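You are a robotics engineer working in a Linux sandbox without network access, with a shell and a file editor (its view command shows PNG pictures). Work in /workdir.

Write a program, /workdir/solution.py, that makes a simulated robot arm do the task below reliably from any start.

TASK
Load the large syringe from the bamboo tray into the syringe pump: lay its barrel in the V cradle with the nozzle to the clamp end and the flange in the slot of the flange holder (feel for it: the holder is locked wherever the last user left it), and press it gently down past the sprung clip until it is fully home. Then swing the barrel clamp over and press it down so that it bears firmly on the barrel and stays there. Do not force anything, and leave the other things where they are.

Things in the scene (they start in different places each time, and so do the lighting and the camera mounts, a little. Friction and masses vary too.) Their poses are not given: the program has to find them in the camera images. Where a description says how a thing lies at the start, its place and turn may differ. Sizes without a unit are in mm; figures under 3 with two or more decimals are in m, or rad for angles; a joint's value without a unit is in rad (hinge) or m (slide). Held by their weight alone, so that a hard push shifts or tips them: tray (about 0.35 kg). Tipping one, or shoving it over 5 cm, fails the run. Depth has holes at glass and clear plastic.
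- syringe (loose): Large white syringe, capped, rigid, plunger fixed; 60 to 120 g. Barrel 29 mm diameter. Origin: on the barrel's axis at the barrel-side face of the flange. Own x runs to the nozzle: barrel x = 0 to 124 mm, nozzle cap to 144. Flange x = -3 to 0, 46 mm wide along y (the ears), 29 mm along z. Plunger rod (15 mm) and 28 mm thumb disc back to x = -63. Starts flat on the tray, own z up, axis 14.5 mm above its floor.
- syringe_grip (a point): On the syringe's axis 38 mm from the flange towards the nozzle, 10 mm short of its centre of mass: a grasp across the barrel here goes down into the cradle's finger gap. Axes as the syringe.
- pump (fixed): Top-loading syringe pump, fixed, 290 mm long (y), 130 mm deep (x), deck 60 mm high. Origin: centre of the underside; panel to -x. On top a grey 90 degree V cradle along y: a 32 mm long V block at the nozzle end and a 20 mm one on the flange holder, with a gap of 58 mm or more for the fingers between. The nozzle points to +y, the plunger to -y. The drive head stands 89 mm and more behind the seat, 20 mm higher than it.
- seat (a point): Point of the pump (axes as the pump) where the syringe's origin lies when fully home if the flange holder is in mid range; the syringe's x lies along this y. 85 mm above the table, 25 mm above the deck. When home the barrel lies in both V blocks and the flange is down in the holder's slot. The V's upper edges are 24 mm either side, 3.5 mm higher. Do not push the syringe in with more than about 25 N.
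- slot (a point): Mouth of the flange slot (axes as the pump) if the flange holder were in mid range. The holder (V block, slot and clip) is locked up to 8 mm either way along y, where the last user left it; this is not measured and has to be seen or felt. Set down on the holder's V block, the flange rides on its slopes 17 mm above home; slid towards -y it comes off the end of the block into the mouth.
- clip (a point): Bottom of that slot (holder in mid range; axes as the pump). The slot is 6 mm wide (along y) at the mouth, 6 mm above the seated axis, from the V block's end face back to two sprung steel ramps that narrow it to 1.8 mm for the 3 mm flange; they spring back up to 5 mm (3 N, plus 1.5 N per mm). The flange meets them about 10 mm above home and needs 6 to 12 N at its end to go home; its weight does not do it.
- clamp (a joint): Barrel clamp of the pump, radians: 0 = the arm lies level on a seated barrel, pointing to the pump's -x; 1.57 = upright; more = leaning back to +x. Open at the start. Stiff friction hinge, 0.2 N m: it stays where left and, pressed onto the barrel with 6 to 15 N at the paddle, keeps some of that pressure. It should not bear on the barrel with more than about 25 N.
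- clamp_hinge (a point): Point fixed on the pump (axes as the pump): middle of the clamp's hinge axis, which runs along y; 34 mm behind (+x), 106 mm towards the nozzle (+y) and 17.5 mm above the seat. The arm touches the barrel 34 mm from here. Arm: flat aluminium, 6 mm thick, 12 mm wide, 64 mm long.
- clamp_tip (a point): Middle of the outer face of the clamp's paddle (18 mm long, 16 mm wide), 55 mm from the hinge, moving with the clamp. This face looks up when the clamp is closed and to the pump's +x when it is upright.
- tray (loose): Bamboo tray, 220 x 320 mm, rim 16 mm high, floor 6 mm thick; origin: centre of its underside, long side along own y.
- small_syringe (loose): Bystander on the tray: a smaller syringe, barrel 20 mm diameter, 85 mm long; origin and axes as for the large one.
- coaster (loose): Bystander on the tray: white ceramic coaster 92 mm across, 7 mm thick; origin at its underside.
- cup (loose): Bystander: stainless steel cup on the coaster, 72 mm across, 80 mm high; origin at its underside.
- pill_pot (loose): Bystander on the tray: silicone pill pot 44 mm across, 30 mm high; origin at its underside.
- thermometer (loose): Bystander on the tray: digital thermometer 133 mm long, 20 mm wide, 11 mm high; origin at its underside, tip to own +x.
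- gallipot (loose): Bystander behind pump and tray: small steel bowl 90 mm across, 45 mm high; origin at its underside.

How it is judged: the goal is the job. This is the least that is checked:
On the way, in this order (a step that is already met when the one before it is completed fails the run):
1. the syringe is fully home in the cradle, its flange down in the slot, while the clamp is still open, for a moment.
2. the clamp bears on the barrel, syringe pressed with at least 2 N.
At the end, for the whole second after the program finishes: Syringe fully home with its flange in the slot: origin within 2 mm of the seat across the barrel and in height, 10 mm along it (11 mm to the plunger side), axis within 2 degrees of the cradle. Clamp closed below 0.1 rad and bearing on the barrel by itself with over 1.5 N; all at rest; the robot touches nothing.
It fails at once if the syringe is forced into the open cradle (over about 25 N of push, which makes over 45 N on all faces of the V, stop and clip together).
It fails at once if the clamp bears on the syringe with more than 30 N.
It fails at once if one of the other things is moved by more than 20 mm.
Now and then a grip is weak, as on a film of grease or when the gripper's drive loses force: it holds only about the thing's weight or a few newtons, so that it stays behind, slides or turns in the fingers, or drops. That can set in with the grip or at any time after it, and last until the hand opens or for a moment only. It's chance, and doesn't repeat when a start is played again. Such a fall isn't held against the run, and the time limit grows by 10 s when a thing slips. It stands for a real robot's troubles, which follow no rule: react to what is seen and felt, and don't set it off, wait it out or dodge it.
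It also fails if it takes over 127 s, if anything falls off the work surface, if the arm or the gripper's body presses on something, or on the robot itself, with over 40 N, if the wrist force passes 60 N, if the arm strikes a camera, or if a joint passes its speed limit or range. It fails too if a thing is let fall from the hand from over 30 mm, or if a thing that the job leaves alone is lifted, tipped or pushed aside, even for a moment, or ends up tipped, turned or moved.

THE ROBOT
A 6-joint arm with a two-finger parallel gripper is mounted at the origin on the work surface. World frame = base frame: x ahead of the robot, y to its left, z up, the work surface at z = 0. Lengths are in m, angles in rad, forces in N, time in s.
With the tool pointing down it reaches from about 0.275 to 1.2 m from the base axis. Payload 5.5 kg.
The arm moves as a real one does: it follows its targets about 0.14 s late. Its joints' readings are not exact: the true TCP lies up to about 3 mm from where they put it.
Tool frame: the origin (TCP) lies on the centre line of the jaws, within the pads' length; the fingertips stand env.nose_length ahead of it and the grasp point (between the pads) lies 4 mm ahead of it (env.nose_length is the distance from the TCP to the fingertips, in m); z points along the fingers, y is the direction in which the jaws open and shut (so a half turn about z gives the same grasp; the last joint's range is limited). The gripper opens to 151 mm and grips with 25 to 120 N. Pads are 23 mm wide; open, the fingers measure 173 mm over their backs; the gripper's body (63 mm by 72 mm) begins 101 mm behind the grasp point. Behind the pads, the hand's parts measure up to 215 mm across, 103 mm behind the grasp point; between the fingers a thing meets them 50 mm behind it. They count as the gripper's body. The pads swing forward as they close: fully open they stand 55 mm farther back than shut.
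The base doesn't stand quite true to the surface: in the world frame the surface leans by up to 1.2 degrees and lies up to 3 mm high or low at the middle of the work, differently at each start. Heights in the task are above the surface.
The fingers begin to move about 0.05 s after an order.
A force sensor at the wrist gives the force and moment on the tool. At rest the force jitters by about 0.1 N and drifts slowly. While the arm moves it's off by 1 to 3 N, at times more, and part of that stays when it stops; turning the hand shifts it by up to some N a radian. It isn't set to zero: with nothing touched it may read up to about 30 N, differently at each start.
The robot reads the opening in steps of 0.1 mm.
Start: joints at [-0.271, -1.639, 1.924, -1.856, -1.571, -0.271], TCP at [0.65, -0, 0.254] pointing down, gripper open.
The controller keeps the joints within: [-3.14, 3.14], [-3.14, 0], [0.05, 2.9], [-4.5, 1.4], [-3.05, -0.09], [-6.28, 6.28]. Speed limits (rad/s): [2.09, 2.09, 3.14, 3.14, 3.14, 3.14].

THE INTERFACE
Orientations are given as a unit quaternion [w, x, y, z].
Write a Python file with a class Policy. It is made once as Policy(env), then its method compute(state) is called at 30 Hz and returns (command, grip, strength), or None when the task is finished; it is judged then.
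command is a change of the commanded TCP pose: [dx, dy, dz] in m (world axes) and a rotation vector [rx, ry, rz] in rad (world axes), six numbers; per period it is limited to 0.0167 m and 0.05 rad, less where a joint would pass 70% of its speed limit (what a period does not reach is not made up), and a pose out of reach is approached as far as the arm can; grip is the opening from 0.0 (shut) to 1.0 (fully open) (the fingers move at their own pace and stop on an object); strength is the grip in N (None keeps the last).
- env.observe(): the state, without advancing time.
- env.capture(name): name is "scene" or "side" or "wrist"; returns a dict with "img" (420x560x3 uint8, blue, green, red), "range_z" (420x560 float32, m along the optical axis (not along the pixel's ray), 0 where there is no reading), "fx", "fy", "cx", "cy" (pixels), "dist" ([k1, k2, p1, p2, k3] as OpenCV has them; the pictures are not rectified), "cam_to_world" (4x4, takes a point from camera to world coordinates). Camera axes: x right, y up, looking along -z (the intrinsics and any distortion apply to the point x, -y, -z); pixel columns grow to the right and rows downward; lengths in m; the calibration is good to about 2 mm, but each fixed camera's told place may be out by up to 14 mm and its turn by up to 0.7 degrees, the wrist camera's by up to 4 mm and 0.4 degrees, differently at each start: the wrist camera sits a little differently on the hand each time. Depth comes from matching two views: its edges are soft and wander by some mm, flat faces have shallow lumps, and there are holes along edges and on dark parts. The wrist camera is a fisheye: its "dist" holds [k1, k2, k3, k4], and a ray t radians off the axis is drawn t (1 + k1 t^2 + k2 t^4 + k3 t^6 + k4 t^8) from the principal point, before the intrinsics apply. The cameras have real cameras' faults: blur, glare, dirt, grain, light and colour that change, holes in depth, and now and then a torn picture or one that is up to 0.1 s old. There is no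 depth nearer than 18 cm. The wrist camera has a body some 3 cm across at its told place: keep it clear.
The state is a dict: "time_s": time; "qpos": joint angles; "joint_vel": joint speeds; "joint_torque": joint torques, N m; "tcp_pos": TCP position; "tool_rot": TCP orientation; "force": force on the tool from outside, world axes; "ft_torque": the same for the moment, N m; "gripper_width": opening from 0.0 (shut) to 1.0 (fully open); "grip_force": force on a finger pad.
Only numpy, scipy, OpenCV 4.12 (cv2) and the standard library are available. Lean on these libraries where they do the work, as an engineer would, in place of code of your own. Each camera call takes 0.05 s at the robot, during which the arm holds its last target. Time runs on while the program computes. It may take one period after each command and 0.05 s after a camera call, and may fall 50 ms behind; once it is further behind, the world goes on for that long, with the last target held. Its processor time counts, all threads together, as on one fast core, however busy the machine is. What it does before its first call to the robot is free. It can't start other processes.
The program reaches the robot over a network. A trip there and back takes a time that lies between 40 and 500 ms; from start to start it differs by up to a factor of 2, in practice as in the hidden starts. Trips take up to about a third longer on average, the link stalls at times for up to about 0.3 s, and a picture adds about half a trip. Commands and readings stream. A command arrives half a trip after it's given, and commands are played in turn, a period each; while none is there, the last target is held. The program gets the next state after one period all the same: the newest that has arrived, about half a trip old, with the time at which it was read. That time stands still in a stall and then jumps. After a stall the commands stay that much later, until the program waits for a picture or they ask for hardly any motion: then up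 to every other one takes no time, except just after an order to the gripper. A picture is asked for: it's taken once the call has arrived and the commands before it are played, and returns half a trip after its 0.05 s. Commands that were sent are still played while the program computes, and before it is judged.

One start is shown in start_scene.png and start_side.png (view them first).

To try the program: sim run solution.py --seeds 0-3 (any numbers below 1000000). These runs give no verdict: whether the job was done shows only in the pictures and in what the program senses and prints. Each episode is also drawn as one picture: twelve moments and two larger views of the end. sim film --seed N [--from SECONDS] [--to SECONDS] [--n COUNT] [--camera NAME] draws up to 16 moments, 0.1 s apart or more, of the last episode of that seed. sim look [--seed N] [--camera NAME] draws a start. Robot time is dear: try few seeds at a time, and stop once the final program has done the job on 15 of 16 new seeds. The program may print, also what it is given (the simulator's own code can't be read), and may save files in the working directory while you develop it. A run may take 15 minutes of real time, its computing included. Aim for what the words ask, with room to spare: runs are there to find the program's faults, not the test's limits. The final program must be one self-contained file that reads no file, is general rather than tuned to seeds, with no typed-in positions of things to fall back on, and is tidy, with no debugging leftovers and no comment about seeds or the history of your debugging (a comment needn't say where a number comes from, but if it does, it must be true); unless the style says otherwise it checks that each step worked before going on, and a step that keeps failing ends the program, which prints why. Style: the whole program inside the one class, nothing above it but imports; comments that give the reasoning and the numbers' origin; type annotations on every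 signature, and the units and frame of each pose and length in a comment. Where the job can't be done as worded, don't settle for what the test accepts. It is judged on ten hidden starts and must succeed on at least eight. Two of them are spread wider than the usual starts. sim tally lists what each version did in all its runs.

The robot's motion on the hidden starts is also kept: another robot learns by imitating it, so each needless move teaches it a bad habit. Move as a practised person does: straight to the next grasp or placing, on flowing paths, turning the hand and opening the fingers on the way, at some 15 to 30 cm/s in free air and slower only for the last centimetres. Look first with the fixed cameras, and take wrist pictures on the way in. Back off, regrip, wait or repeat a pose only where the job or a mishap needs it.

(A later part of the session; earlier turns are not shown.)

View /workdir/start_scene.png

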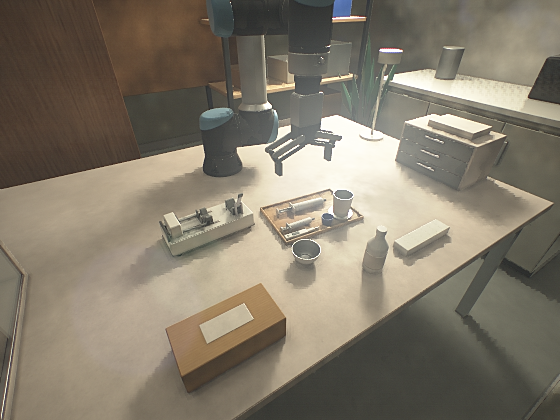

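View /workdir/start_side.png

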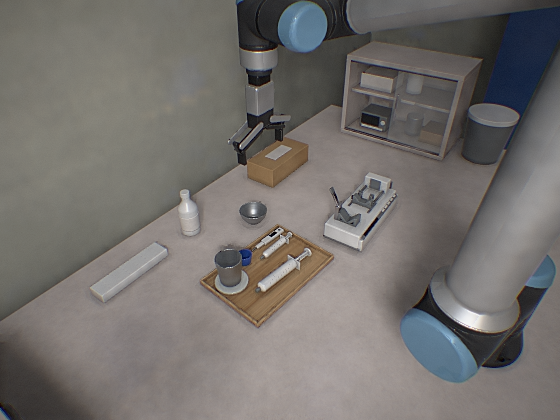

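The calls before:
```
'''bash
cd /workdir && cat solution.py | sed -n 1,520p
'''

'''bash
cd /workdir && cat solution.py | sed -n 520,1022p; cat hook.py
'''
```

```text
from collections import deque
from collections.abc import Callable, Generator, Sequence
from typing import Any

import cv2
import numpy as np
from scipy import fft
from scipy.interpolate import BSpline
from scipy.ndimage import map_coordinates
from scipy.optimize import least_squares
from scipy.spatial import cKDTree
from scipy.spatial.transform import Rotation


class Policy:
    """Loads the large syringe into the pump and closes the barrel clamp on it.

    The fixed cameras tell roughly where things are. One wrist picture on the way to the syringe
    sets the grasp. A second, over the pump, shows the held syringe and the flange holder
    together, so the camera's own error cancels. Touch takes over for the last 25 mm. Only depth
    is used, because the wrist camera's colour picture is at times black.

    Units: mm, rad, N and s; m only where the robot is read or commanded. A pose is a 4x4 matrix
    from a thing's frame to the world frame, unless its comment names another frame. Frames:
      syringe  origin at the flange's barrel-side face, x to the nozzle, y along the ears;
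      seat     origin at the seat, x to the pump's back, y to the nozzle end, z up;
      home     the seat frame shifted along y to where the flange holder is locked;
      tool     origin at the TCP, z along the fingers, y along the jaws, x to the wrist camera.
    Steps that move the robot are generators which yield the TCP pose for each period.
    """

    Steps = Generator[np.ndarray, None, Any]
    Model = tuple[np.ndarray, np.ndarray]  # signed distances on a 1 mm grid, and its low corner

    RATE = 30.0  # periods per s
    UP = np.array([0.0, 0.0, 1.0])

    # Sizes given with the task, mm.
    RADIUS = 14.5  # of the barrel
    SEAT_HEIGHT = 85.0  # above the table
    TRAY_FLOOR = 6.0  # above the table
    FULL_OPENING = 151.0
    HINGE = np.array([34.0, 106.0, 17.5])  # of the clamp, seat frame
    # The syringe's axes in the seat frame when it is home.
    SEATED = np.array([[0.0, -1, 0], [1, 0, 0], [0, 0, 1]])
    # The tool's axes in the syringe's frame: down, with the camera over the plunger, from where
    # it sees the flange.
    GRASP_AXES = np.diag([-1.0, 1, -1])

    # The fixed cameras' height maps cover the arm's reach (world x, y in mm). The span has 150 mm
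    # to spare, so that the circular correlation does not join opposite edges.
    MAP_CORNER = np.array([150.0, -600.0])
    MAP_SPAN = (950, 1350)

    # TCP places for a look into the cradle, seat frame, mm. Each is where the next move begins.
    OVER_GRIP = (0, 50, 85)
    BEHIND_CLAMP = (86, 106, 120)
    OVER_PADDLE = (-21, 106, 125)
    # TCP height above the table for crossing, mm: the upright clamp reaches 167, and a held
    # syringe hangs 28 below the TCP.
    CRUISE = 210.0
    GRIP = 50.0  # N: enough that the clip's push on the overhanging flange does not turn the barrel
    APPROACH_OPENING = 50.0  # mm: 10 either side of the barrel, yet clear of its neighbours
    # Measured by wrist depth, tool frame, mm: a finger's front face (x) and, at that opening,
    # its pad's upper shoulder (z).
    FINGER_MARKS = np.array([11.5, 0.0, -18.8])
    FINGER_THICKNESS = 10.5  # mm, by wrist depth

    # From an order to its effect in the readings: a network trip and the arm's 0.14 s, as measured.
    DELAY = 0.55
    STIFFNESS = 20.0  # measured: N per mm of order, pressing on the seat or the closed clamp
    ARM_BEND = 0.85  # measured: mm that the TCP gives away from the base under a 10 N push
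    # The 3 mm flange is aimed at the middle of the 6 mm mouth (home y, mm).
    MOUTH = -1.5

    def __init__(self, env: Any) -> None:
        self.env = env
        self.nose = 1000 * env.nose_length  # TCP to shut fingertips, mm
        self.rng = np.random.default_rng(0)
        self.rays: dict[str, np.ndarray] = {}  # per camera: each pixel's point at unit depth
        self.syringe_model = self._bake(self._syringe_shape, (-80, -40, -40), (160, 40, 40))
        self.body_model = self._bake(self._body_shape, (-100, -165, -85), (85, 180, 40))
        self.holder_model = self._bake(self._holder_shape, (-55, -40, -40), (55, 45, 30))
        # The levels part table / deck / blocks / air, and floor / rod / barrel / air.
        self.pump_stencils = self._stencils(self.body_model, self.SEAT_HEIGHT, 6, (30, 76, 118), 30)
        self.syringe_stencils = self._stencils(
            self.syringe_model, self.TRAY_FLOOR + self.RADIUS, 5, (13, 23, 48), 22)

        self.goal: np.ndarray | None = None  # commanded TCP pose
        self.orders: deque[tuple[float, np.ndarray]] = deque(maxlen=60)  # (reading's time, goal)
        self.opening = self.FULL_OPENING  # ordered, mm
        self.strength = self.GRIP  # ordered, N
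        self.camera_error: np.ndarray | None = None  # of wrist points, tool frame, mm
        self.plane = np.zeros(3)  # the table: world z = plane . (x, y, 1), mm
        self.cloud = np.empty((0, 0, 3))  # the last wrist picture's points, world, mm
        self.seat = np.eye(4)  # pose of the seat frame
        self.holder = 0.0  # the flange holder's offset along seat y, mm
        self.hand = np.eye(4)  # pose of the tool in the held syringe's frame
        self.last_held = np.eye(4)  # TCP pose when the syringe was last felt in the hand
        self.spot = np.eye(4)  # the syringe's first pose: a free place to lay it down again
        self.steps = self._job()

    def compute(self, state: dict[str, Any]) -> tuple[np.ndarray, float, float] | None:
        self._read(state)
        if self.goal is None:
            self.goal = self.tcp
        try:
            goal = next(self.steps)  # TCP pose
        except StopIteration:
            return None
        except RuntimeError as reason:
            print(f"Stopped: {reason}.")
            return None
        command = np.r_[(goal[:3, 3] - self.goal[:3, 3]) / 1000, self._between(self.goal, goal)]
        self.goal = goal
        self.orders.append((self.time, goal))
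        return command, self.opening / self.FULL_OPENING, self.strength

    def _read(self, state: dict[str, Any]) -> None:
        axes = Rotation.from_quat(np.roll(state["tool_rot"], -1)).as_matrix()
        self.tcp = self._pose(1000 * np.asarray(state["tcp_pos"]), axes)  # measured TCP pose
        self.time = state["time_s"]
        self.force = np.asarray(state["force"], float)  # world axes, N, not zeroed
        self.width = self.FULL_OPENING * state["gripper_width"]  # mm
        self.grip_force = state["grip_force"]  # N
        self.wrist_angle = state["qpos"][5]  # rad

    @property
    def home(self) -> np.ndarray:
        """Pose of the home frame."""
        return self.seat @ self._pose([0, self.holder, 0])

    # ------------------------------------------------------------------ the job

    def _job(self) -> Steps:
        views = self._survey()
        self.seat, score = self._locate(views, self.pump_stencils)
        if score < 2.2:
            raise RuntimeError("the fixed cameras do not show the pump")
        guess, score = self._locate(views, self.syringe_stencils)  # pose
        if score < 2.2:
            raise RuntimeError("the fixed cameras do not show the syringe")
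        syringe = yield from self._find([guess])  # pose
        self.spot = syringe

        tries = 0
        while not self._is_home(syringe):
            tries += 1
            if tries > 7:
                raise RuntimeError("the syringe is still not home after seven tries")
            step = self._reseat if self._is_in_slot(syringe) else self._load
            syringe = yield from step(syringe)

        for _ in range(3):
            pressed = yield from self._close_clamp()
            syringe = yield from self._inspect(self.OVER_PADDLE)
            if not self._is_home(syringe):
                raise RuntimeError("the syringe left its seat under the clamp")
            if pressed and self._clamp_angle() < 0.1:
                print("Done: the syringe is home and the clamp is pressed on it.")
                return
        raise RuntimeError("the clamp does not stay down on the barrel")

    def _load(self, syringe: np.ndarray) -> Steps:
        """Takes the syringe from its pose to the cradle; returns the pose it is then seen in."""
        if not (yield from self._pick(syringe)):
            print("The grip did not take.")
            yield from self._let_go()
            return (yield from self._find([syringe]))

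        # Hovering 15 mm towards the nozzle shows the holder beside the thin plunger rod.
        hover = self.home @ self._pose([0, 15 + self.hand[0, 3], self.CRUISE - self.SEAT_HEIGHT],
                                       self.SEATED @ self.GRASP_AXES)  # TCP pose
        for _ in range(4):
            yield from self._fly(hover, holding=True)
            if self._holding():
                yield from self._look()
            if not self._holding():
                print("The syringe slipped out of the hand.")
                return (yield from self._find_dropped(syringe))
            if not (self._see_pump() and self._see_held_syringe()):
                print("The picture does not show both the holder and the held syringe.")
                continue
            # The 23 mm pads must fit between the V blocks, and the tilted hand above the deck.
            if not 34 < self.hand[0, 3] < 63 or np.linalg.norm(self._turn_in_hand()) > 0.45:
                print("The syringe sits badly in the hand; laying it down to grip it anew.")
                yield from self._lay_down()
                return (yield from self._find([self.spot]))
            zero = self.force  # N; the arm has just stood still for a picture
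            if (yield from self._enter_slot(zero)):
                return (yield from self._press_home(zero, top=0.5))
            print("The flange did not enter the slot; looking again.")
        raise RuntimeError("the flange could not be brought into the slot")

    def _find(self, guesses: Sequence[np.ndarray]) -> Steps:
        """Looks down on each guessed pose of the syringe in turn; returns its true pose."""
        for guess in guesses:
            # From 125 mm over the barrel's middle, the whole syringe shows ahead of the fingers.
            level = self._pose(guess[:3, 3], self._axes(guess[:3, 0] * [1, 1, 0], self.UP))  # pose
            view = level @ self._pose([53, 0, 125], self.GRASP_AXES)  # TCP pose
            if np.linalg.norm((self._into(self.seat, view[:3, 3]) - self.HINGE)[:2]) < 130:
                view[2, 3] = max(view[2, 3], self._cruise())
            self.opening = self.APPROACH_OPENING
            yield from self._fly(view)
            syringe = yield from self._look_for_syringe()  # pose
            if syringe is not None:
                return syringe
        raise RuntimeError("the syringe is nowhere to be seen")

    def _find_dropped(self, picked: np.ndarray | None = None) -> Steps:
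        """Finds a lost syringe, perhaps still at the pose it was picked from; returns its pose."""
        fell = self.last_held @ np.linalg.inv(self.hand)  # the syringe's pose when last felt
        stayed = picked is not None and np.linalg.norm((fell - picked)[:3, 3]) < 60
        fell[2, 3] = self.seat[2, 3]  # it may have landed as high as the cradle
        # It keeps the hand's speed as it falls, and the hand travels roughly along the barrel.
        guesses = [fell @ self._pose([along, 0, 0]) for along in (0, 110, -110)]  # poses
        if stayed:
            guesses.insert(0, picked)
        else:
            # The stencil fits only a syringe that lies flat on the tray or the table.
            seen, _ = self._locate(self._survey(), self.syringe_stencils)  # pose
            if np.linalg.norm((seen - fell)[:2, 3]) < 250:
                guesses.insert(int(self._is_over_pump(fell)), seen)
        return (yield from self._find([*guesses, self.home @ self._pose([0, 0, 0], self.SEATED)]))

    def _pick(self, syringe: np.ndarray) -> Steps:
        """Grips the barrel of the syringe at the given pose; returns whether the grip took."""
        # The hand follows the barrel's slope up to 0.4 rad, but never its roll.
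        axis = syringe[:3, 0].copy()  # world axes
        axis[2] = np.clip(axis[2], *np.tan([-0.4, 0.4]) * np.linalg.norm(axis[:2]))
        axes = self._axes(axis, self._normal())
        upright = self._pose(self._from(syringe, [45, 0, 0]) - 45 * axes[:, 0], axes)  # pose
        along, self.opening, reach = self._free_grasp(upright)
        # Gripping the barrel, the pads stand 1 mm short of their shut length.
        grasp = upright @ self._pose([along, 0, self.nose - 1 - reach], self.GRASP_AXES)  # TCP pose
        # The pads swing forward as they squeeze and would drive the syringe into the tray, so the
        # hand rises by about that swing while they close the last millimetres gently.
        swing = np.array([0, 0, -0.8])  # tool frame, mm
        self.hand = np.linalg.inv(syringe) @ grasp @ self._pose(swing)
        # If the hand has far to go or to turn, it does so before it comes down.
        far = (np.linalg.norm(self._between(self.goal, grasp)) > 0.4
               or np.linalg.norm((grasp - self.goal)[:2, 3]) > 50)
        above = self._from(grasp, [0, 0, -110 if far else -45])  # world, mm
        yield from self._travel(grasp, [above], speed=220, level=(0, 90 if far else 25))
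        yield from self._hold(0.1)
        for done in np.linspace(0, 1, 10):
            self.opening = 33 - 11 * done
            yield grasp @ self._pose(done * swing)
        self.opening = 0.0
        for _ in range(int(1.2 * self.RATE)):
            yield self.goal
            if self._gripping():
                self.last_held = self.tcp
                return self.width < 32  # wider: something else is between the pads
        return False

    def _free_grasp(self, syringe: np.ndarray) -> tuple[float, float, float]:
        """The grasp on the syringe (pose) whose fingers meet least in the last wrist picture.

        Returns, in mm: its place along the barrel, the opening, and how far the fingertips reach
        below the axis (9 leaves 5.5 to the floor). All places fit the cradle's finger gap.
        """
        x, y, z = self._into(syringe, self._points()).T  # syringe frame, mm
        near = (abs(x - 50) < 45) & (abs(y) < 75) & (z > -12) & (z < 85)
        x, y, z = x[near], abs(y[near]), z[near]

        def obstacles(grasp: tuple[float, float, float]) -> int:
            along, opening, reach = grasp
            fingers = (abs(x - along) < 13.5) & (abs(y - opening / 2 - 5) < 7) & (z > -reach - 1)
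            links = (abs(x - along) < 25) & (z > 40)
            return max(np.count_nonzero(fingers | links), 15)  # a few stray points mean nothing

        return min(((along, opening, reach) for reach in (9, 4) for along in (38, 46, 54, 60)
                    for opening in (self.APPROACH_OPENING, 39)), key=obstacles)

    def _seated(self, offset: Sequence[float] = (0, 0, 0)) -> np.ndarray:
        """The TCP pose that holds the syringe level at an offset from home (seat axes, mm)."""
        return self.home @ self._pose(offset, self.SEATED) @ self.hand

    def _turn_in_hand(self) -> np.ndarray:
        """The hand's turn away from a square grasp, as a rotation vector in syringe axes."""
        return self._between(self._pose([0, 0, 0], self.GRASP_AXES), self.hand)

    def _enter_slot(self, zero: np.ndarray) -> Steps:
        """Brings the flange into the slot, by sight and if need be by feel; returns whether it is in.

        zero: the free force reading, world axes, N.
        """
        # The flange's lower edge reaches the top of the clip 20.5 mm above home.
        corner = self._seated([0, self.MOUTH, 65])[:3, 3]  # world, mm
        yield from self._travel(self._seated([0, self.MOUTH, 23]), [corner], speed=200,
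                                level=(0, 20), holding=True)
        for _ in range(4):
            if (yield from self._enter_mouth(zero)):
                return True
            height = self._offset(self._seated(), self.tcp)[2]  # mm above home
            if height > 24 or not self._holding():  # not the holder, or nothing left to insert
                return False
            if height > 18:
                print("The flange stands on the clip; moving it forward.")
                corner = self._seated([0, self.MOUTH, 23])[:3, 3]  # world, mm
                self.holder += 2.5
                yield from self._travel(self._seated([0, self.MOUTH, 23]), [corner], speed=30)
            else:
                print("The flange stands on the V block; feeling for the slot.")
                if not (yield from self._feel_for_slot(zero)):
                    return False
        return False

    def _enter_mouth(self, zero: np.ndarray) -> Steps:
        """Lowers the flange past the clip's top (20.5 mm above home) and the V's slopes (17 mm).

        Returns False if it is held up. zero: the free force reading, world axes, N.
        """
        height = self._offset(self._seated(), self.goal)[2]  # ordered, mm above home
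        for _ in range(int(5 * self.RATE)):
            felt = max(self._offset(self._seated(), pose)[2] for pose in (self._felt_goal(), self.tcp))
            _, along, up = (self.force - zero) @ self.seat[:3, :3]  # seat axes, N
            # The clip's steep ramps push as much along the barrel as up; an obstacle only up.
            if up - max(along, 0) > 3.5 or not self._holding():
                return False
            if felt < 14.5:
                return True
            # The overhanging flange gives at some 4 N/mm, so a lead of 3.2 mm stays under 15 N.
            height = max(height - 6 / self.RATE, min(felt, 22) - 3.2, 10)  # 6 mm/s
            yield self._seated([0, self.MOUTH, height])
        return False

    def _feel_for_slot(self, zero: np.ndarray) -> Steps:
        """Slides a flange that stands on the V block back until it meets the sprung clip.

        Returns whether it was felt. zero: the free force reading, world axes, N.
        """
        height = 18.7  # mm above home: off the V's slopes, but below the top of the clip
        yield from self._travel(self._seated([0, self.MOUTH, height]), speed=20)
        for back in np.arange(0, 18, 4 / self.RATE):  # the holder's range is 16 mm; 4 mm/s
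            yield self._seated([0, self.MOUTH - back, height])
            _, along, up = (self.force - zero) @ self.seat[:3, :3]  # seat axes, N
            if along > max(up, 2):  # the clip is preloaded with 3 N
                # At this height the ramp meets the flange some 2.7 mm behind its home.
                self.holder += self._offset(self._seated(), self.tcp)[1] + 2.7
                yield from self._travel(self._seated([0, self.MOUTH, height]), speed=20)
                return True
        return False

    def _press_home(self, zero: np.ndarray, top: float) -> Steps:
        """Presses the held syringe past the clip and lets go; returns the pose it is then seen in.

        zero: the free force reading, world axes, N. top: how much too high (mm) it may seat.
        """
        pressed = yield from self._push(self._seated(), zero, top, gripping=True)
        yield from self._let_go()
        if not pressed:
            syringe = yield from self._inspect(self.OVER_GRIP)  # pose
            if not self._is_home(syringe):
                return syringe
        return (yield from self._inspect(self.BEHIND_CLAMP))

    def _reseat(self, syringe: np.ndarray) -> Steps:
        """Grips a syringe (pose) that stands high in the slot, levels it and presses it home."""
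        print("The syringe stands high in the slot; gripping it again.")
        zero = self.force  # N; the arm has just stood still for a picture
        # The slot has kept the ears level, and seen among the holder's parts their roll is unsure.
        syringe = self._pose(syringe[:3, 3], self._axes(syringe[:3, 0], self.seat[:3, 2]))
        if not (yield from self._pick(syringe)):
            yield from self._let_go()
            return (yield from self._inspect(self.OVER_GRIP))
        height = self._into(self.home, syringe[:3, 3])[2] + 1  # mm above home
        yield from self._travel(self._seated([0, self._slot_line(height), height]), speed=25)
        # No picture has shown this grip, so the seat's height is less sure.
        return (yield from self._press_home(zero, top=2.5))

    def _slot_line(self, height: float) -> float:
        """Home y of the flange at a height above home, mm.

        It follows the narrowing slot, but stops 0.5 mm short of the V block's rigid end face;
        the clip closes that gap when the hand lets go.
        """
        return float(np.interp(height, [7, 13], [-0.5, self.MOUTH]))

    def _inspect(self, place: Sequence[float]) -> Steps:
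        """Draws the hand back to a place (seat frame, mm); returns the pose of the syringe seen."""
        view = self.seat @ self._pose(place, self.SEATED @ self.GRASP_AXES)  # TCP pose
        corner = self._from(self.goal, [0, 0, self.goal[2, 3] - view[2, 3]])  # world, mm
        for goal in self._travel(view, [corner], speed=250, level=(25, 0)):
            if place == self.BEHIND_CLAMP and self._into(self.seat, goal[:3, 3])[2] > 65:
                self.opening = 0.0  # the fingertips are clear of the barrel
            yield goal
        syringe = yield from self._look_for_syringe()  # pose
        return syringe if syringe is not None else (yield from self._find_dropped())

    def _is_over_pump(self, syringe: np.ndarray) -> bool:
        """Whether the middle of the syringe (pose) is over the pump's 130 x 290 mm."""
        x, y, _ = self._into(self.seat, self._from(syringe, [45, 0, 0]))  # seat frame, mm
        return abs(x + 8) < 65 and abs(y - 6) < 145

    def _is_in_slot(self, syringe: np.ndarray) -> bool:
        """Whether the syringe (pose) lies along the cradle with its flange inside the slot."""
        x, y, z = self._into(self.home, syringe[:3, 3])  # mm; on the V block, z would be 17
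        across, along, _ = syringe[:3, 0] @ self.seat[:3, :3]
        return abs(x) < 5 and abs(y) < 6 and -3 < z < 15 and along > 0.97 and abs(across) < 0.07

    def _is_home(self, syringe: np.ndarray) -> bool:
        """Whether the syringe (pose) lies in both V blocks, to better than the 2 mm allowed."""
        ends = self._into(self.home, self._from(syringe, [[0, 0, 0], [105, 0, 0]]))  # mm
        return self._is_in_slot(syringe) and abs(ends[:, [0, 2]]).max() < 1.5

    def _close_clamp(self) -> Steps:
        """Sweeps the clamp over with the shut fingers and presses it; returns whether it bore."""
        zero = self.force  # N; the arm has just stood still for a picture
        start = self._clamp_angle()
        self.opening = 0.0
        # The path of the fingers' leading lower edge, from the hinge, seat axes, mm. It follows the
        # paddle's outer face (3 mm off the arm's middle, 46 to 64 mm out) and ends some 2 mm above
        # closed, with the fingertips centred on the paddle.
        angles = np.linspace(start + 0.05, 0.03, 15)
        radii = np.where(angles > np.pi / 2, 64,
                         np.interp(angles, [0, np.pi / 2], [55 + self.FINGER_THICKNESS, 50]))
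        edge = np.c_[3 * np.sin(angles) - radii * np.cos(angles), np.zeros_like(angles),
                     3 * np.cos(angles) + radii * np.sin(angles)]
        # While the clamp leans back, it is the finger's flat back that pushes the paddle's tip. The
        # edge stays 14 mm below that tip and rises with it: if the two had to slide, they would jam.
        edge[angles > np.pi / 2, 2] -= 14
        # It comes down from above the clamp's reach, 9 mm behind, so as to meet the paddle level.
        behind = edge[0] + [9, 0, 0]
        edge = np.vstack([[behind[0], 0, 78], behind, edge])
        path = self._from(self.seat, self.HINGE + edge + [self.FINGER_THICKNESS, 0, self.nose])
        closed = self.seat @ self._pose(self.HINGE + [-55, 0, 3 + self.nose],
                                        self.SEATED @ self.GRASP_AXES)  # TCP pose on the paddle
        yield from self._travel(self._pose(path[-1], closed[:3, :3]), path[:-1], speed=105)
        # The push peaks at some 10 to 13 N, within the 6 to 15 N that the paddle should get.
        return (yield from self._push(closed, zero, top=-0.5))

    def _lay_down(self) -> Steps:
        """Lays a syringe that has turned in the hand back on its first place and lets go."""
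        turn = self._turn_in_hand()
        # The hand takes up to 0.6 rad of it. What is left of a roll falls flat when let go; what
        # is left of a pitch turns out in the fingers as the lower end meets the tray.
        tilt = self._turn(turn * 0.6 / max(np.linalg.norm(turn), 0.6))
        end = self.spot @ self._pose([self.hand[0, 3], 0, 24], tilt @ self.GRASP_AXES)  # TCP pose
        # The syringe's tips from the TCP, and where the lower one is when level: world axes, mm.
        tips = self._from(end @ np.linalg.inv(self.hand), [[144, 0, 0], [-63, 0, 0]]) - end[:3, 3]
        low = tips[tips[:, 2].argmin()]
        level = self.spot[:3, 0] * np.sign(low @ self.spot[:3, 0]) * np.linalg.norm(low)
        # The TCP's start and midway point on an arc about that tip, world, mm.
        arc = [end[:3, 3] + level - np.linalg.norm(low) * v / np.linalg.norm(v)
               for v in (low, low + level)]
        yield from self._fly(self._pose(arc[0], end[:3, :3]), holding=True)
        self.strength = 25.0  # the lightest grip lets it turn
        yield from self._travel(end, arc[1:], speed=60)
        yield from self._hold(0.2)
        self.strength = self.GRIP
        yield from self._let_go()
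        yield from self._travel(self._pose(end[:3, 3] + 50 * self.UP, end[:3, :3]))

    # ------------------------------------------------------------------ moving and feeling

    def _holding(self) -> bool:
        """The squeezed barrel keeps the jaws about 25 mm apart."""
        return self.width > 21

    def _gripping(self) -> bool:
        return self._holding() and self.grip_force > 0.6 * self.strength

    def _cruise(self) -> float:
        """World z of the TCP for crossing the pump, mm."""
        return self.plane @ [*self.seat[:2, 3], 1] + self.CRUISE

    def _let_go(self) -> Steps:
        """Opens just clear of the barrel. The fingers answer sooner than the arm: 0.15 s will do."""
        self.opening = 42.0
        yield from self._hold(0.15)

    def _hold(self, seconds: float) -> Steps:
        for _ in range(round(seconds * self.RATE)):
            yield self.goal

    def _fly(self, end: np.ndarray, holding: bool = False) -> Steps:
        """Goes to a TCP pose: up, across at cruising height and down, in one arc."""
        ends, cruise = np.array([self.goal[:3, 3], end[:3, 3]]), self._cruise()  # world, mm
        height = cruise if np.linalg.norm((ends[1] - ends[0])[:2]) > 60 else ends[:, 2].max()
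        via = [np.r_[p[:2], height] for p in ends if p[2] < height - 10]
        # Low down, the hand does not turn: the syringe's ends would swing into its neighbours.
        level = np.maximum(cruise - 110 - ends[:, 2], 0)
        yield from self._travel(end, via, level=level, holding=holding)

    def _travel(self, end: np.ndarray, via: Sequence[np.ndarray] = (), speed: float = 320,
                level: Sequence[float] = (0, 0), holding: bool = False) -> Steps:
        """Goes to a TCP pose on a smooth path that rounds off the corners `via` (world, mm).

        speed: the peak, mm/s. level: the first and last mm of the path, over which the hand does
        not turn. holding: the move brakes early if the syringe is lost.
        """
        start = self.goal  # TCP pose
        corners = np.array([start[:3, 3], *via, end[:3, 3]])
        # Extra control points on long legs keep the rounding within 100 mm of its corner.
        controls = [corners[0]]
        for a, b in zip(corners, corners[1:]):
            controls += list(np.linspace(a, b, 2 + int(np.linalg.norm(b - a) / 150))[1:])
        degree = min(len(controls) - 1, 2)
        knots = np.r_[[0] * degree, np.linspace(0, 1, len(controls) - degree + 1), [1] * degree]
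        path = BSpline(knots, np.array(controls), degree)(np.linspace(0, 1, 300))
        along = np.r_[0, np.cumsum(np.linalg.norm(np.diff(path, axis=0), axis=1) + 1e-9)]
        length = along[-1]

        turn = self._between(start, end)
        # The last joint makes the hand's turn and undoes the base's swing. Its range ends at
        # 6.28 rad, so a large turn that would wind it far goes the other way round.
        swing = np.arctan2(corners[-1, 1], corners[-1, 0]) - np.arctan2(corners[0, 1], corners[0, 0])
        if abs(turn[2]) > 1.5 and abs(self.wrist_angle + swing - turn[2]) > 4.4:
            turn *= 1 - 2 * np.pi / np.linalg.norm(turn)
        first, last = np.multiply(level, min(1, 0.7 * length / (sum(level) + 1e-9)))
        share = (length - first - last) / length  # of the path, over which the hand turns
        # The smoothstep's peak rate is 1.5 times its mean. At most: 1.4 rad/s for the hand and
        # 2 rad/s for the last joint, both just inside the controller's limits, and 800 mm/s^2.
        turning = np.linalg.norm(turn) / share
        seconds = max(1.5 * length / speed, 1.5 * turning / 1.4, 1.5 * (turning + abs(swing)) / 2,
                      np.sqrt(6 * length / 800))
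        t, pace, step = 0.0, 1.0, 1 / np.ceil(seconds * self.RATE)
        while t < 1 - 1e-9 and pace > 0:
```

```text
        while t < 1 - 1e-9 and pace > 0:
            t = min(t + pace * step, 1)
            s = length * t * t * (3 - 2 * t)
            turned = np.clip((s - first) / (share * length), 0, 1)
            yield self._pose([np.interp(s, along, c) for c in path.T],
                             self._turn(turned * turn) @ start[:3, :3])
            if holding and self._holding():
                self.last_held = self.tcp
            elif holding:
                pace -= 0.1

    def _push(self, aim: np.ndarray, zero: np.ndarray, top: float, gripping: bool = False) -> Steps:
        """Presses along the pump's -z, on the clamp or with the syringe; returns whether it bore.

        A hard stop is expected at the TCP pose `aim`, and no more than `top` mm above it. The
        force that is read belongs to an older order, so the newest one is kept on a leash: it
        leads that older one by no more than the stop takes at 5 N over the force wanted.
        zero: the free force reading, world axes, N.
        """
        order = self._offset(aim, self.goal)  # seat axes, mm
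        # The loaded arm bends away from its base, which would shove the barrel up one face of the
        # V. The order is drawn in by as much, just before the load comes.
        outward = (np.r_[aim[:2, 3], 0] @ self.seat[:3, :3])[:2]
        drawn_in = -self.ARM_BEND * outward / np.linalg.norm(outward)  # seat x, y, mm
        drag, firm_for = 0.0, 0
        for _ in range(int(8 * self.RATE)):
            felt = self._offset(aim, self._felt_goal())  # seat axes, mm
            force = (self.force - zero) @ self.seat[:3, :3]  # seat axes, N
            # The stop shows as a rise over the clip's or the hinge's friction. That is about 3 N
            # as a rule; the cap lets the clip take its 12 N and keeps the push under 25 N.
            if felt[2] > top + 0.5:
                drag += 0.3 * (force[2] - drag)
            firm = np.clip(drag + 6.5, 8, 15)
            firm_for += force[2] > firm
            # On one face of the V alone, the side force is about a third of the push or more.
            centred = not gripping or abs(force[0]) < 0.3 * force[2] or firm_for > self.RATE
            if force[2] > firm and centred:
                return True
            # A slack grip presses nothing, and would jolt the seat if its force came back.
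            slack = gripping and not self._gripping() and order[2] < top + 3
            missed = max(felt[2], self._offset(aim, self.tcp)[2]) < (-3 if gripping else -5)
            if slack or missed:
                return False

            lead = (firm + 5 - force[2]) / self.STIFFNESS  # mm
            if lead > 0:
                speed = min(lead / self.DELAY + 6 * max(order[2] - top, 0), 12)  # mm/s
                order[2] = np.clip(min(felt[2], top) - lead, order[2] - speed / self.RATE, order[2])
            elif felt[2] < top:
                order[2] = max(order[2], felt[2] - lead)  # too hard: ease off
            if gripping and felt[2] > top:
                share = np.interp(order[2], [top, top + 4], [1, 0])
                order[:2] += 0.5 * ([0, self._slot_line(order[2])] + share * drawn_in - order[:2])
            elif gripping:
                # Give way to side forces at 14 N/mm, so that the barrel slides down into the V.
                order[:2] += 0.3 * (felt[:2] + force[:2] / 14 - order[:2])
            yield self._shifted(aim, order)
        return False

    def _felt_goal(self) -> np.ndarray:
        """The commanded TCP pose that the newest readings belong to."""
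        return next((goal for time, goal in reversed(self.orders) if time <= self.time - self.DELAY),
                    self.orders[0][1])

    def _offset(self, aim: np.ndarray, pose: np.ndarray) -> np.ndarray:
        """Where one TCP pose lies from another, seat axes, mm."""
        return (pose[:3, 3] - aim[:3, 3]) @ self.seat[:3, :3]

    def _shifted(self, aim: np.ndarray, offset: Sequence[float]) -> np.ndarray:
        """A TCP pose moved by an offset in seat axes, mm."""
        return self._pose(aim[:3, 3] + self.seat[:3, :3] @ offset, aim[:3, :3])

    # ------------------------------------------------------------------ the fixed cameras

    def _capture(self, name: str) -> np.ndarray:
        """A camera's picture as rows x columns x 3 world points in mm, NaN where it has no depth."""
        shot = self.env.capture(name)
        depth = 1000 * shot["range_z"]
        if name not in self.rays:
            matrix = np.array([[shot["fx"], 0, shot["cx"]], [0, shot["fy"], shot["cy"]], [0, 0, 1]])
            pixels = np.indices(depth.shape, np.float32)[::-1].reshape(2, -1).T[:, None].copy()
            undistort = cv2.fisheye.undistortPoints if name == "wrist" else cv2.undistortPoints
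            flat = undistort(pixels, matrix, np.array(shot["dist"], float)).reshape(*depth.shape, 2)
            self.rays[name] = np.dstack([flat[..., 0], -flat[..., 1], -np.ones_like(depth)])
        camera = np.array(shot["cam_to_world"], float)[:3] * [1, 1, 1, 1000]  # pose
        return cv2.transform(self.rays[name] * np.where(depth > 0, depth, np.nan)[..., None], camera)

    @staticmethod
    def _table(cloud: np.ndarray) -> np.ndarray:
        """The plane z = a x + b y + c (world, mm) through the bare table in a picture."""
        points = cloud[::4, ::4].reshape(-1, 3)
        points = points[(abs(points - [600, 0, 0]) < [400, 650, 40]).all(axis=1)]
        terms = np.c_[points[:, :2], np.ones(len(points))]
        near = np.ones(len(points), bool)
        for band in (20, 12, 8, 5, 4, 4):
            plane = np.linalg.lstsq(terms[near], points[near, 2], rcond=None)[0]
            near = abs(terms @ plane - points[:, 2]) < band
        return plane

    def _survey(self) -> list[np.ndarray]:
        """Each fixed camera's points: world x, y and height above its own view of the table, mm."""
        views = []
        for name in ("side", "scene"):
            cloud = self._capture(name)
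            plane = self._table(cloud)
            points = cloud[(abs(cloud - [550, 0, 0]) < [400, 600, 190]).all(axis=2)]
            points[:, 2] -= points[:, :2] @ plane[:2] + plane[2]
            views.append(points)
        return views

    def _stencils(self, model: Model, lift: float, cell: int, levels: Sequence[float],
                  margin: int) -> dict[str, Any]:
        """Spectra of a model's outline at three levels above the table, turned in 10 degree steps.

        A stencil is positive where the model stands above its level and negative elsewhere, out to
        `margin`. lift: the height of the model's origin; cell: the map's grid. All in mm.
        """
        field, corner = model
        top = np.where(field <= 0, np.arange(field.shape[2]) + corner[2] + lift, 0).max(axis=2)
        top = np.pad(top, margin)
        disc = cv2.getStructuringElement(cv2.MORPH_ELLIPSE, (2 * margin + 1,) * 2)
        region = cv2.dilate((top > 0).astype(np.uint8), disc) > 0
        layers = []
        for level in levels:
            above, below = top > level, region & (top <= level)
            layers.append(above / max(above.sum(), 1) - below / below.sum())
        layers = cv2.blur(np.dstack(layers).astype(np.float32), (cell, cell)) * cell ** 2
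        size = [fft.next_fast_len(span // cell, True) for span in self.MAP_SPAN]
        x, y = np.meshgrid(*[fft.fftfreq(n, 1 / n) * cell for n in size], indexing="ij")
        yaws, turned = np.radians(np.arange(0, 360, 10)), []
        for yaw in yaws:
            u = np.cos(yaw) * x + np.sin(yaw) * y - corner[0] + margin
            v = np.cos(yaw) * y - np.sin(yaw) * x - corner[1] + margin
            turned.append(cv2.remap(layers, np.float32(v), np.float32(u), cv2.INTER_LINEAR))
        return {"cell": cell, "size": size, "levels": np.array(levels), "lift": lift, "yaws": yaws,
                "spectra": fft.rfft2(np.moveaxis(turned, 3, 1)).conj()}

    def _locate(self, views: list[np.ndarray], stencils: dict[str, Any]) -> tuple[np.ndarray, float]:
        """A thing's rough pose and its score: 5 for a perfect match, 1 for bare table."""
        cell, size, yaws = stencils["cell"], stencils["size"], stencils["yaws"]
        scores = []
        for points in views:
            cells = np.rint((points[:, :2] - self.MAP_CORNER) / cell).astype(int)
            index = np.ravel_multi_index(cells.T, size)
            sums = (np.bincount(index, w, np.prod(size)).reshape(size) for w in (None, points[:, 2]))
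            count, total = (cv2.GaussianBlur(np.float32(s), (3, 3), 0.5) for s in sums)
            height = total / np.maximum(count, 1e-3)
            # Cells that the camera cannot see count neither way.
            signs = np.clip((height - stencils["levels"][:, None, None]) / 4, -1, 1) * (count > 0.1)
            spectrum = (stencils["spectra"] * fft.rfft2(np.float32(signs))).sum(axis=1)
            scores.append(fft.irfft2(spectrum, size))
        # Each camera may be some 15 mm out: let them agree within that, then take their mean.
        slack = round(15 / cell)
        window = np.ones((2 * slack + 1,) * 2)
        both = np.mean([[cv2.dilate(s, window) for s in score] for score in scores], axis=0)
        turn, i, j = np.unravel_index(both.argmax(), both.shape)
        i, j = max(i - slack, 0), max(j - slack, 0)
        near = [score[turn, i:i + len(window), j:j + len(window)] for score in scores]
        peak = np.mean([np.unravel_index(s.argmax(), s.shape) for s in near], axis=0) + (i, j)
        before, best, after = (both[(turn + k) % len(yaws)].max() for k in (-1, 0, 1))
        yaw = yaws[turn] + yaws[1] * (after - before) / (2 * (2 * best - before - after) + 1e-9)
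        place = [*(self.MAP_CORNER + cell * peak), stencils["lift"]]
        return self._pose(place, self._turn(yaw * self.UP)), float(best)

    # ------------------------------------------------------------------ the wrist camera

    def _look(self) -> Steps:
        """Takes a wrist picture once the arm, 0.14 s late, has stood for a picture's age of 0.1 s."""
        yield from self._hold(0.25)
        for _ in range(4):
            self.cloud = self._capture("wrist")
            self._read(self.env.observe())
            if self.camera_error is None:
                self.camera_error = self._see_fingers()
            if self.camera_error is not None and len(self._points()) > 20000:
                break
        else:
            raise RuntimeError("the wrist camera gives no usable depth")
        self.cloud = self.cloud - self.tcp[:3, :3] @ self.camera_error
        self.plane = self._table(self.cloud)
        # The controller drops whatever part of an order it cannot reach in time.
        if (np.linalg.norm((self.tcp - self.goal)[:3, 3]) > 2
                or np.linalg.norm(self._between(self.tcp, self.goal)) > 0.01):
            self.goal = self.tcp

    def _look_for_syringe(self) -> Steps:
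        """The syringe's pose as seen from here in one of two pictures, or None."""
        for _ in range(2):
            yield from self._look()
            syringe = self._see_syringe()  # pose
            if syringe is not None:
                if self._is_over_pump(syringe):
                    self._see_pump(syringe)
                return syringe
        return None

    def _points(self) -> np.ndarray:
        """The last wrist picture's valid points, world, mm."""
        return self.cloud[np.isfinite(self.cloud[..., 0])]

    def _normal(self) -> np.ndarray:
        """The table's unit normal, world axes."""
        normal = np.r_[-self.plane[:2], 1]
        return normal / np.linalg.norm(normal)

    def _see_fingers(self) -> np.ndarray | None:
        """How far from their true place the camera sees the open fingers, tool frame, mm."""
        points = self._into(self.tcp, self._points())
        pads, inner = [], []
        for sign in (1, -1):
            side = points * [1, sign, 1]
            side = side[(abs(side - [0, self.width / 2 + 5, -12]) < [20, 13, 20]).all(axis=1)]
            if np.count_nonzero(side[:, 2] > -12) < 50:
                return None
            inner.append(np.percentile(side[side[:, 2] > -12, 1], 8))
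            pads.append(side - [0, inner[-1], 0])
        x, y, z = np.vstack(pads).T  # y from the pad's gripping face
        front = np.median(x[(z > -10) & (y < 8)])
        shoulder = z[(z < -10) & (y < 2) & (x < front - 3)]
        if len(shoulder) < 30:
            return None
        return np.array([front, (inner[0] - inner[1]) / 2, np.median(shoulder)]) - self.FINGER_MARKS

    def _see_syringe(self) -> np.ndarray | None:
        """The pose of the syringe, however it lies in the last wrist picture, or None.

        Each surface point votes for the point one barrel radius beneath it along its normal.
        Only on a cylinder of that radius do the votes crowd onto a line.
        """
        valid = np.isfinite(self.cloud[..., 0])
        weight = cv2.GaussianBlur(np.float32(valid), (0, 0), 1.5)[::2, ::2]
        smooth = cv2.GaussianBlur(np.nan_to_num(self.cloud), (0, 0), 1.5)[::2, ::2]
        smooth /= np.maximum(weight, 1e-3)[..., None]
        normals = np.cross(np.gradient(smooth, axis=0), np.gradient(smooth, axis=1))
        normals /= np.linalg.norm(normals, axis=2, keepdims=True) + 1e-9
        height = smooth[..., 2] - smooth[..., :2] @ self.plane[:2] - self.plane[2]
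        keep = (weight > 0.9) & (height > 18) & (height < 140) & (normals[..., 2] > 0.4)
        votes = smooth[keep] - self.RADIUS * normals[keep]  # world, mm
        if len(votes) < 100:
            return None
        crowd = cKDTree(votes).query_ball_point(votes, 2.5, return_length=True)
        votes = votes[np.argsort(-crowd)[:500]]
        points = self._points()
        points = points[points[:, 2] - points[:, :2] @ self.plane[:2] - self.plane[2] > 12]

        for _ in range(3):
            # The line through two random votes that gathers the most others.
            a, b = votes[self.rng.integers(len(votes), size=(2, 150))]
            span = np.linalg.norm(b - a, axis=1, keepdims=True)
            rest = votes - (a + b)[:, None] / 2
            off = np.linalg.norm(np.cross(rest, ((b - a) / (span + 1e-6))[:, None]), axis=2)
            on = (off < 2) & (span > 15) & (span < 124) & (np.linalg.norm(rest, axis=2) < 80)
            on = on[on.sum(axis=1).argmax()]
            if on.sum() < 20:
                break
            line = cv2.fitLine(np.float32(votes[on]), cv2.DIST_HUBER, 0, 0.01, 0.01)
            axis, centre = np.float64(line).reshape(2, 3)
            near = points[np.linalg.norm(np.cross(points - centre, axis), axis=1) < 28]
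            # The flange and plunger settle which way it points and where along the line it lies.
            options = [self._pose(centre - back * way, self._axes(way, self._normal()))
                       for way in (axis, -axis) for back in np.arange(0, 124, 1.5)]
            pose = self._fit_syringe(near, self._best_match(self._sample(near, 1500), options, 2.5))
< truncated lines 263-274 >
...hich may have slid or turned; returns whether the picture shows it."""
        points = self._points()
        x, y, z = self._into(self.tcp, points).T  # tool frame, mm
        fingers = (abs(x) < 24) & (abs(y) > 11) & (z < 30)
        points = points[(abs(x) < 130) & (abs(y) < 26) & (z < 85) & ~fingers]
        if len(points) < 200:
            return False
        # The pads leave it free only to pitch and to slide along and across them (mm).
        pitches = np.radians([*range(-40, -20, 10), *range(-20, 20, 5), *range(20, 100, 10)])
        turned = [self.tcp @ self._pose([0, 0, low], self.GRASP_AXES @ self._turn([0, pitch, 0]))
                  for pitch in pitches for low in range(0, 22, 3)]
        options = [pose @ self._pose([-along, 0, 0]) for pose in turned for along in range(20, 75, 3)]
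        pose = self._fit_syringe(points, self._best_match(self._sample(points, 250), options, 4))
        self.hand = np.linalg.inv(pose) @ self.tcp
        return True

    def _best_match(self, points: np.ndarray, poses: Sequence[np.ndarray], reach: float) -> np.ndarray:
        """The syringe pose that brings most of the points (world, mm) within `reach` mm."""
        poses = np.array(poses)
        local = (points - poses[:, None, :3, 3]) @ poses[:, :3, :3]
        distance = self._distance(self.syringe_model, local)
        # No point can be seen deep inside the syringe: those count against the pose.
        match = np.maximum(1 - abs(distance) / reach, 0) - 2 * (distance < -reach - 1)
        return poses[match.sum(axis=1).argmax()]

    def _fit_syringe(self, points: np.ndarray, pose: np.ndarray) -> np.ndarray:
        """Refines a syringe pose on points (world, mm)."""
        for reach, scale in ((5, 1.5), (3, 0.7)):
            # Only the flange's ears show the roll. They are few points: try it out coarsely first.
            local = self._into(pose, points)
            ears = (abs(local[:, 0] + 1.5) < 3.5) & (np.hypot(local[:, 1], local[:, 2]) > 17)
            if reach == 3 and ears.sum() > 15:
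                rolls = np.radians([0, *range(-80, 0, 20), *range(20, 100, 20)])
                options = [pose @ self._pose([0, 0, 0], self._turn([roll, 0, 0])) for roll in rolls]
                pose = self._best_match(points[ears], options, 2)
                local = self._into(pose, points)
            local = local[abs(self._distance(self.syringe_model, local)) < reach]
            flange = abs(local[:, 0] + 1.5) < 5.5
            local = np.vstack([self._sample(local[flange], 600), self._sample(local[~flange], 1400)])
            change = self._align(local, lambda p, _: self._distance(self.syringe_model, p), 6, scale)
            pose = pose @ self._nudge(change)
        return pose

    def _support(self, points: np.ndarray, pose: np.ndarray) -> float:
        """The area (mm^2) of a syringe pose that the points confirm, less what they contradict."""
        local = self._into(pose, points)
        distance = self._distance(self.syringe_model, local)
        up = pose[2, :3]  # syringe axes
        beside = (distance > 3) & (distance < 12) & (local[:, 1:] @ up[1:] > 5) & (local[:, 0] > 5)
        on, off = (9 * len(np.unique(np.floor(points[group, :2] / 3) @ [1000, 1]))
                   for group in (abs(distance) < 1.5, beside))
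        return on - 2 * off

    def _see_pump(self, syringe: np.ndarray | None = None) -> bool:
        """Refines the seat's pose and the holder's offset; returns whether the picture bore them out.

        syringe: the pose of one that lies on the pump, whose points are left out.
        """
        # Start level with the table, from the place and turn known so far.
        place = self.seat[:2, 3]  # world x, y, mm
        seat = self._pose([*place, self.plane @ [*place, 1] + self.SEAT_HEIGHT],
                          self._axes(np.cross(self.seat[:3, 1], self._normal()), self._normal()))
        points = self._points()
        points = points[(abs(self._into(seat, points) - [0, 0, -37]) < [105, 170, 60]).all(axis=1)]
        if syringe is not None:
            points = points[self._distance(self.syringe_model, self._into(syringe, points)) > 3]
        if len(points) < 3000:
            return False

        def distance(local: np.ndarray, holder: float) -> np.ndarray:  # seat frame, mm
            return np.minimum.reduce([self._distance(self.body_model, local),
                                      self._distance(self.holder_model, local - [0, holder, 0]),
                                      local[..., 2] + self.SEAT_HEIGHT])

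        holder = self.holder
        few = self._into(seat, self._sample(points, 1000))
        for axis, span in ((0, 30), (1, 30), (0, 6)):  # the fixed cameras' error, mm
            shifts = np.arange(-span, span + 1, 2.0)[:, None] * np.eye(3)[axis]
            misfit = np.minimum(abs(distance(few - shifts[:, None], holder)), 6).sum(axis=1)
            shift = shifts[misfit.argmin()]
            few, seat = few - shift, seat @ self._pose(shift)
        for scale, stride in ((2.5, 3), (0.8, 1)):
            local = self._into(seat, points)
            local = local[local[:, 2] > -45]
            by_holder = (abs(local[:, 0]) < 38) & (abs(local[:, 1] - 2) < 32)
            few = self._sample(local[by_holder], 700)
            holder = min(range(-12, 13), key=lambda h: np.minimum(abs(distance(few, h)), 4).sum())
            # The bare deck fixes only height and tilt, so most of the points are spent elsewhere.
            deck = (abs(local[:, 2] + 25) < 2) & (distance(local + 6 * self.UP, holder) > 4)
            groups = ((deck, 400), (by_holder & ~deck, 1200), (~by_holder & ~deck, 1600))
            local = np.vstack([self._sample(local[group], count) for group, count in groups])
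            change = self._align(local[::stride], lambda p, d: distance(p, holder + d[0]), 7, scale)
            seat, holder = seat @ self._nudge(change), holder + change[6]
        local = self._into(self._nudge(change), local)
        fits = abs(distance(local, holder)) < 1.5
        on_holder = (abs(local[:, 1] - holder - 2) < 18) & (local[:, 2] > -12)
        if fits.mean() < 0.5 or np.count_nonzero(fits & on_holder) < 100:
            return False
        self.seat, self.holder = seat, holder
        return True

    def _clamp_angle(self) -> float:
        """The clamp's angle in the last wrist picture, rad."""
        x, y, z = (self._into(self.seat, self._points()) - self.HINGE).T  # seat axes, mm
        # Beyond the barrel and the hinge's bracket, only the arm's outer part stands above the hinge.
        paddle = (abs(y) < 7) & (abs(np.hypot(x, z) - 57) < 9) & (z > -1)
        if paddle.sum() < 15:
            return 2.2  # not seen: take it to be wide open
        angle = np.median(np.arctan2(z[paddle], -x[paddle]))
        return float(angle - 3 / 57 * np.cos(angle))  # the face seen lies 3 mm off the arm's middle

    def _align(self, points: np.ndarray, distance: Callable[[np.ndarray, np.ndarray], np.ndarray],
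               count: int, scale: float) -> np.ndarray:
        """The nudge of a model (and any further unknowns) that best fits points in its frame, mm.

        The Cauchy loss of that scale (mm) ignores the stray points along depth edges. It is folded
        into the residuals, which lets Levenberg-Marquardt take full steps.
        """
        def residuals(change: np.ndarray) -> np.ndarray:
            gaps = distance(self._into(self._nudge(change), points), change[6:]) / scale
            return np.r_[np.sign(gaps) * np.sqrt(np.log1p(gaps ** 2)), change / 5]

        return least_squares(residuals, np.zeros(count), method="lm", ftol=1e-4, max_nfev=80).x

    def _sample(self, points: np.ndarray, count: int) -> np.ndarray:
        return points[self.rng.permutation(len(points))[:count]]

    # ------------------------------------------------------------------ shapes
    # Signed distances in mm. Sizes that the task does not give were read off wrist depth pictures.

    def _syringe_shape(self, x: np.ndarray, y: np.ndarray, z: np.ndarray) -> np.ndarray:
        """Syringe frame."""
        meet, slab, r = self._meet, self._slab, np.hypot(y, z)
        return np.minimum.reduce([
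            meet(slab(x, -1, 124), r - self.RADIUS),  # barrel
            meet(slab(x, 120, 144), r - 5),  # cap
            meet(slab(x, -3, 0), abs(y) - 23, abs(z) - 14.5),  # flange
            meet(slab(x, -62, 0), abs(y) - 7.5, abs(z) - 1),  # the rod's two crossed ribs
            meet(slab(x, -62, 0), abs(y) - 1, abs(z) - 7.5),
            meet(slab(x, -63, -60), r - 14)])  # thumb disc

    def _body_shape(self, x: np.ndarray, y: np.ndarray, z: np.ndarray) -> np.ndarray:
        """The pump's fixed parts, seat frame."""
        meet, slab = self._meet, self._slab
        panel = (z + 25 - 1.3 * (x + 58)) / np.hypot(1, 1.3)
        return np.minimum.reduce([
            meet(slab(x, -73, 57), slab(y, -139, 151), z + 25, panel),  # housing
            meet(np.hypot(abs(x) - 30, z + 17) - 4, slab(y, -135, 0)),  # guide rods
            meet(abs(x) - 40, slab(y, -123, -89), slab(z, -30, 20)),  # drive head
            meet(abs(x) - 41, slab(y, -138, -131), slab(z, -30, 0)),  # end plate
            self._v_block(x, y, z, 86, 118, -20)])

    def _holder_shape(self, x: np.ndarray, y: np.ndarray, z: np.ndarray) -> np.ndarray:
        """The flange holder, home frame."""
        meet, slab = self._meet, self._slab
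        return np.minimum.reduce([
            self._v_block(x, y, z, 0, 20, -11),
            meet(abs(x) - 35, slab(y, -16, 20), slab(z, -30, -18)),  # carriage
            meet(slab(abs(x), 13, 26), slab(y, -15.5, -10.5), slab(z, -30, 9)),  # spring posts
            meet(slab(abs(x), 13, 23), slab(z, -8, 6), abs(y + 0.3 * z + 5) - 0.8)])  # ramps

    def _v_block(self, x: np.ndarray, y: np.ndarray, z: np.ndarray, start: float, end: float,
                 floor: float) -> np.ndarray:
        """A V block from y = start to end, its groove cut off at z = floor."""
        groove = np.minimum((z - abs(x)) / np.sqrt(2) + self.RADIUS, z - floor)
        return self._meet(abs(x) - 31, self._slab(y, start, end), self._slab(z, -30, 3.5), groove)

    @staticmethod
    def _slab(value: np.ndarray, low: float, high: float) -> np.ndarray:
        return np.maximum(low - value, value - high)

    @staticmethod
    def _meet(*sides: np.ndarray) -> np.ndarray:
        """The intersection of shapes."""
        stack = np.array(np.broadcast_arrays(*sides))
        return np.linalg.norm(np.maximum(stack, 0), axis=0) + np.minimum(stack.max(axis=0), 0)

    @staticmethod
    def _bake(shape: Callable[..., np.ndarray], low: Sequence[int], high: Sequence[int]) -> Model:
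        """Tabulates a shape between two corners (mm), for quick look-ups while the robot waits."""
        ticks = [np.arange(a, b + 1, dtype=np.float32) for a, b in zip(low, high)]
        return np.float32(shape(*np.meshgrid(*ticks, indexing="ij", sparse=True))), np.array(low, float)

    @staticmethod
    def _distance(model: Model, points: np.ndarray) -> np.ndarray:
        """Signed distances to a model from points in its frame, mm."""
        field, corner = model
        cells = np.moveaxis(points - corner, -1, 0)
        return map_coordinates(field, cells, output=float, order=1, mode="nearest")

    # ------------------------------------------------------------------ poses

    @staticmethod
    def _pose(place: Sequence[float], axes: np.ndarray | None = None) -> np.ndarray:
        pose = np.eye(4)
        pose[:3, 3] = place
        if axes is not None:
            pose[:3, :3] = axes
        return pose

    def _nudge(self, change: np.ndarray) -> np.ndarray:
        """A small pose: a shift in mm and a turn in mm per 100 mm, so that both weigh alike."""
        return self._pose(change[:3], self._turn(change[3:6] / 100))

    @staticmethod
    def _turn(vector: Sequence[float]) -> np.ndarray:
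        """The rotation matrix of a rotation vector."""
        return cv2.Rodrigues(np.array(vector, float))[0]

    @staticmethod
    def _between(start: np.ndarray, end: np.ndarray) -> np.ndarray:
        """The rotation vector from one pose to another, in the axes that both are given in."""
        return Rotation.from_matrix(end[:3, :3] @ start[:3, :3].T).as_rotvec()

    @staticmethod
    def _axes(x: np.ndarray, up: np.ndarray) -> np.ndarray:
        """Axes with the given x, and z as near to `up` as can be."""
        x, y = x / np.linalg.norm(x), np.cross(up, x)
        y /= np.linalg.norm(y)
        return np.column_stack([x, y, np.cross(x, y)])

    @staticmethod
    def _into(pose: np.ndarray, points: np.ndarray) -> np.ndarray:
        """World points in the pose's frame."""
        return (points - pose[:3, 3]) @ pose[:3, :3]

    @staticmethod
    def _from(pose: np.ndarray, points: Any) -> np.ndarray:
        """Points of the pose's frame in the world."""
        return np.asarray(points, float) @ pose[:3, :3].T + pose[:3, 3]

import pickle as _pk, sys as _sys, time as _tm
DUMP=False
_Base = Policy
class Policy(_Base):
    def __init__(s, env):
        s.log=[]; s.pics=[]; s.tag=None
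        outer=s
        class W:
            nose_length=env.nose_length
            def observe(w): return env.observe()
            def capture(w,n):
                c=env.capture(n); outer.pics.append((n,c,env.observe()))
                if DUMP: _pk.dump((outer.log,outer.pics),open(f'data/r_{outer.tag}.pkl','wb'))
                return c
        np.set_printoptions(precision=2,suppress=True,linewidth=200)
        super().__init__(W())
    def compute(s, st):
        if s.tag is None:
            s.tag='%04d'%int(abs(st['force'][0]*1e6)%10000); print('TAG',s.tag)
        try: r=super().compute(st)
        except Exception:
            import traceback; print(traceback.format_exc()); r=None
        g=s.steps; names=[]
        while g is not None and getattr(g,'gi_frame',None) is not None:
            names.append(g.gi_code.co_name); g=g.gi_yieldfrom
        s.log.append(dict(st=st,goal=s.goal,open=s.opening,ph='/'.join(names),home=getattr(s,'home',None),ref=getattr(s,'ref',None),hand=getattr(s,'hand',None)))
        if r is None: _pk.dump((s.log,s.pics),open(f'data/r_{s.tag}.pkl','wb'))
        return r
    def _is_home(s,S):
        e=s._into(s.home, s._from(S, [[0, 0, 0], [105, 0, 0]])).ravel()
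        if abs(e[1])<40: print('   ends',e)
        return super()._is_home(S)
    def _push(s,aim,*a,**k):
        s.ref=aim
        return (yield from super()._push(aim,*a,**k))
    def _see_held_syringe(s):
        r=super()._see_held_syringe(); print('   hand',s.hand[:3,3],np.degrees(s._turn_in_hand()),'holder %.1f'%s.holder); return r
    def _locate(s,*a):
        r=super()._locate(*a); print('   at',r[0][:2,3],'yaw %.0f score %.2f'%(np.degrees(np.arctan2(r[0][1,0],r[0][0,0])),r[1])); return r
    def _clamp_angle(s):
        r=super()._clamp_angle(); print('   clamp %.2f'%r); return r
```

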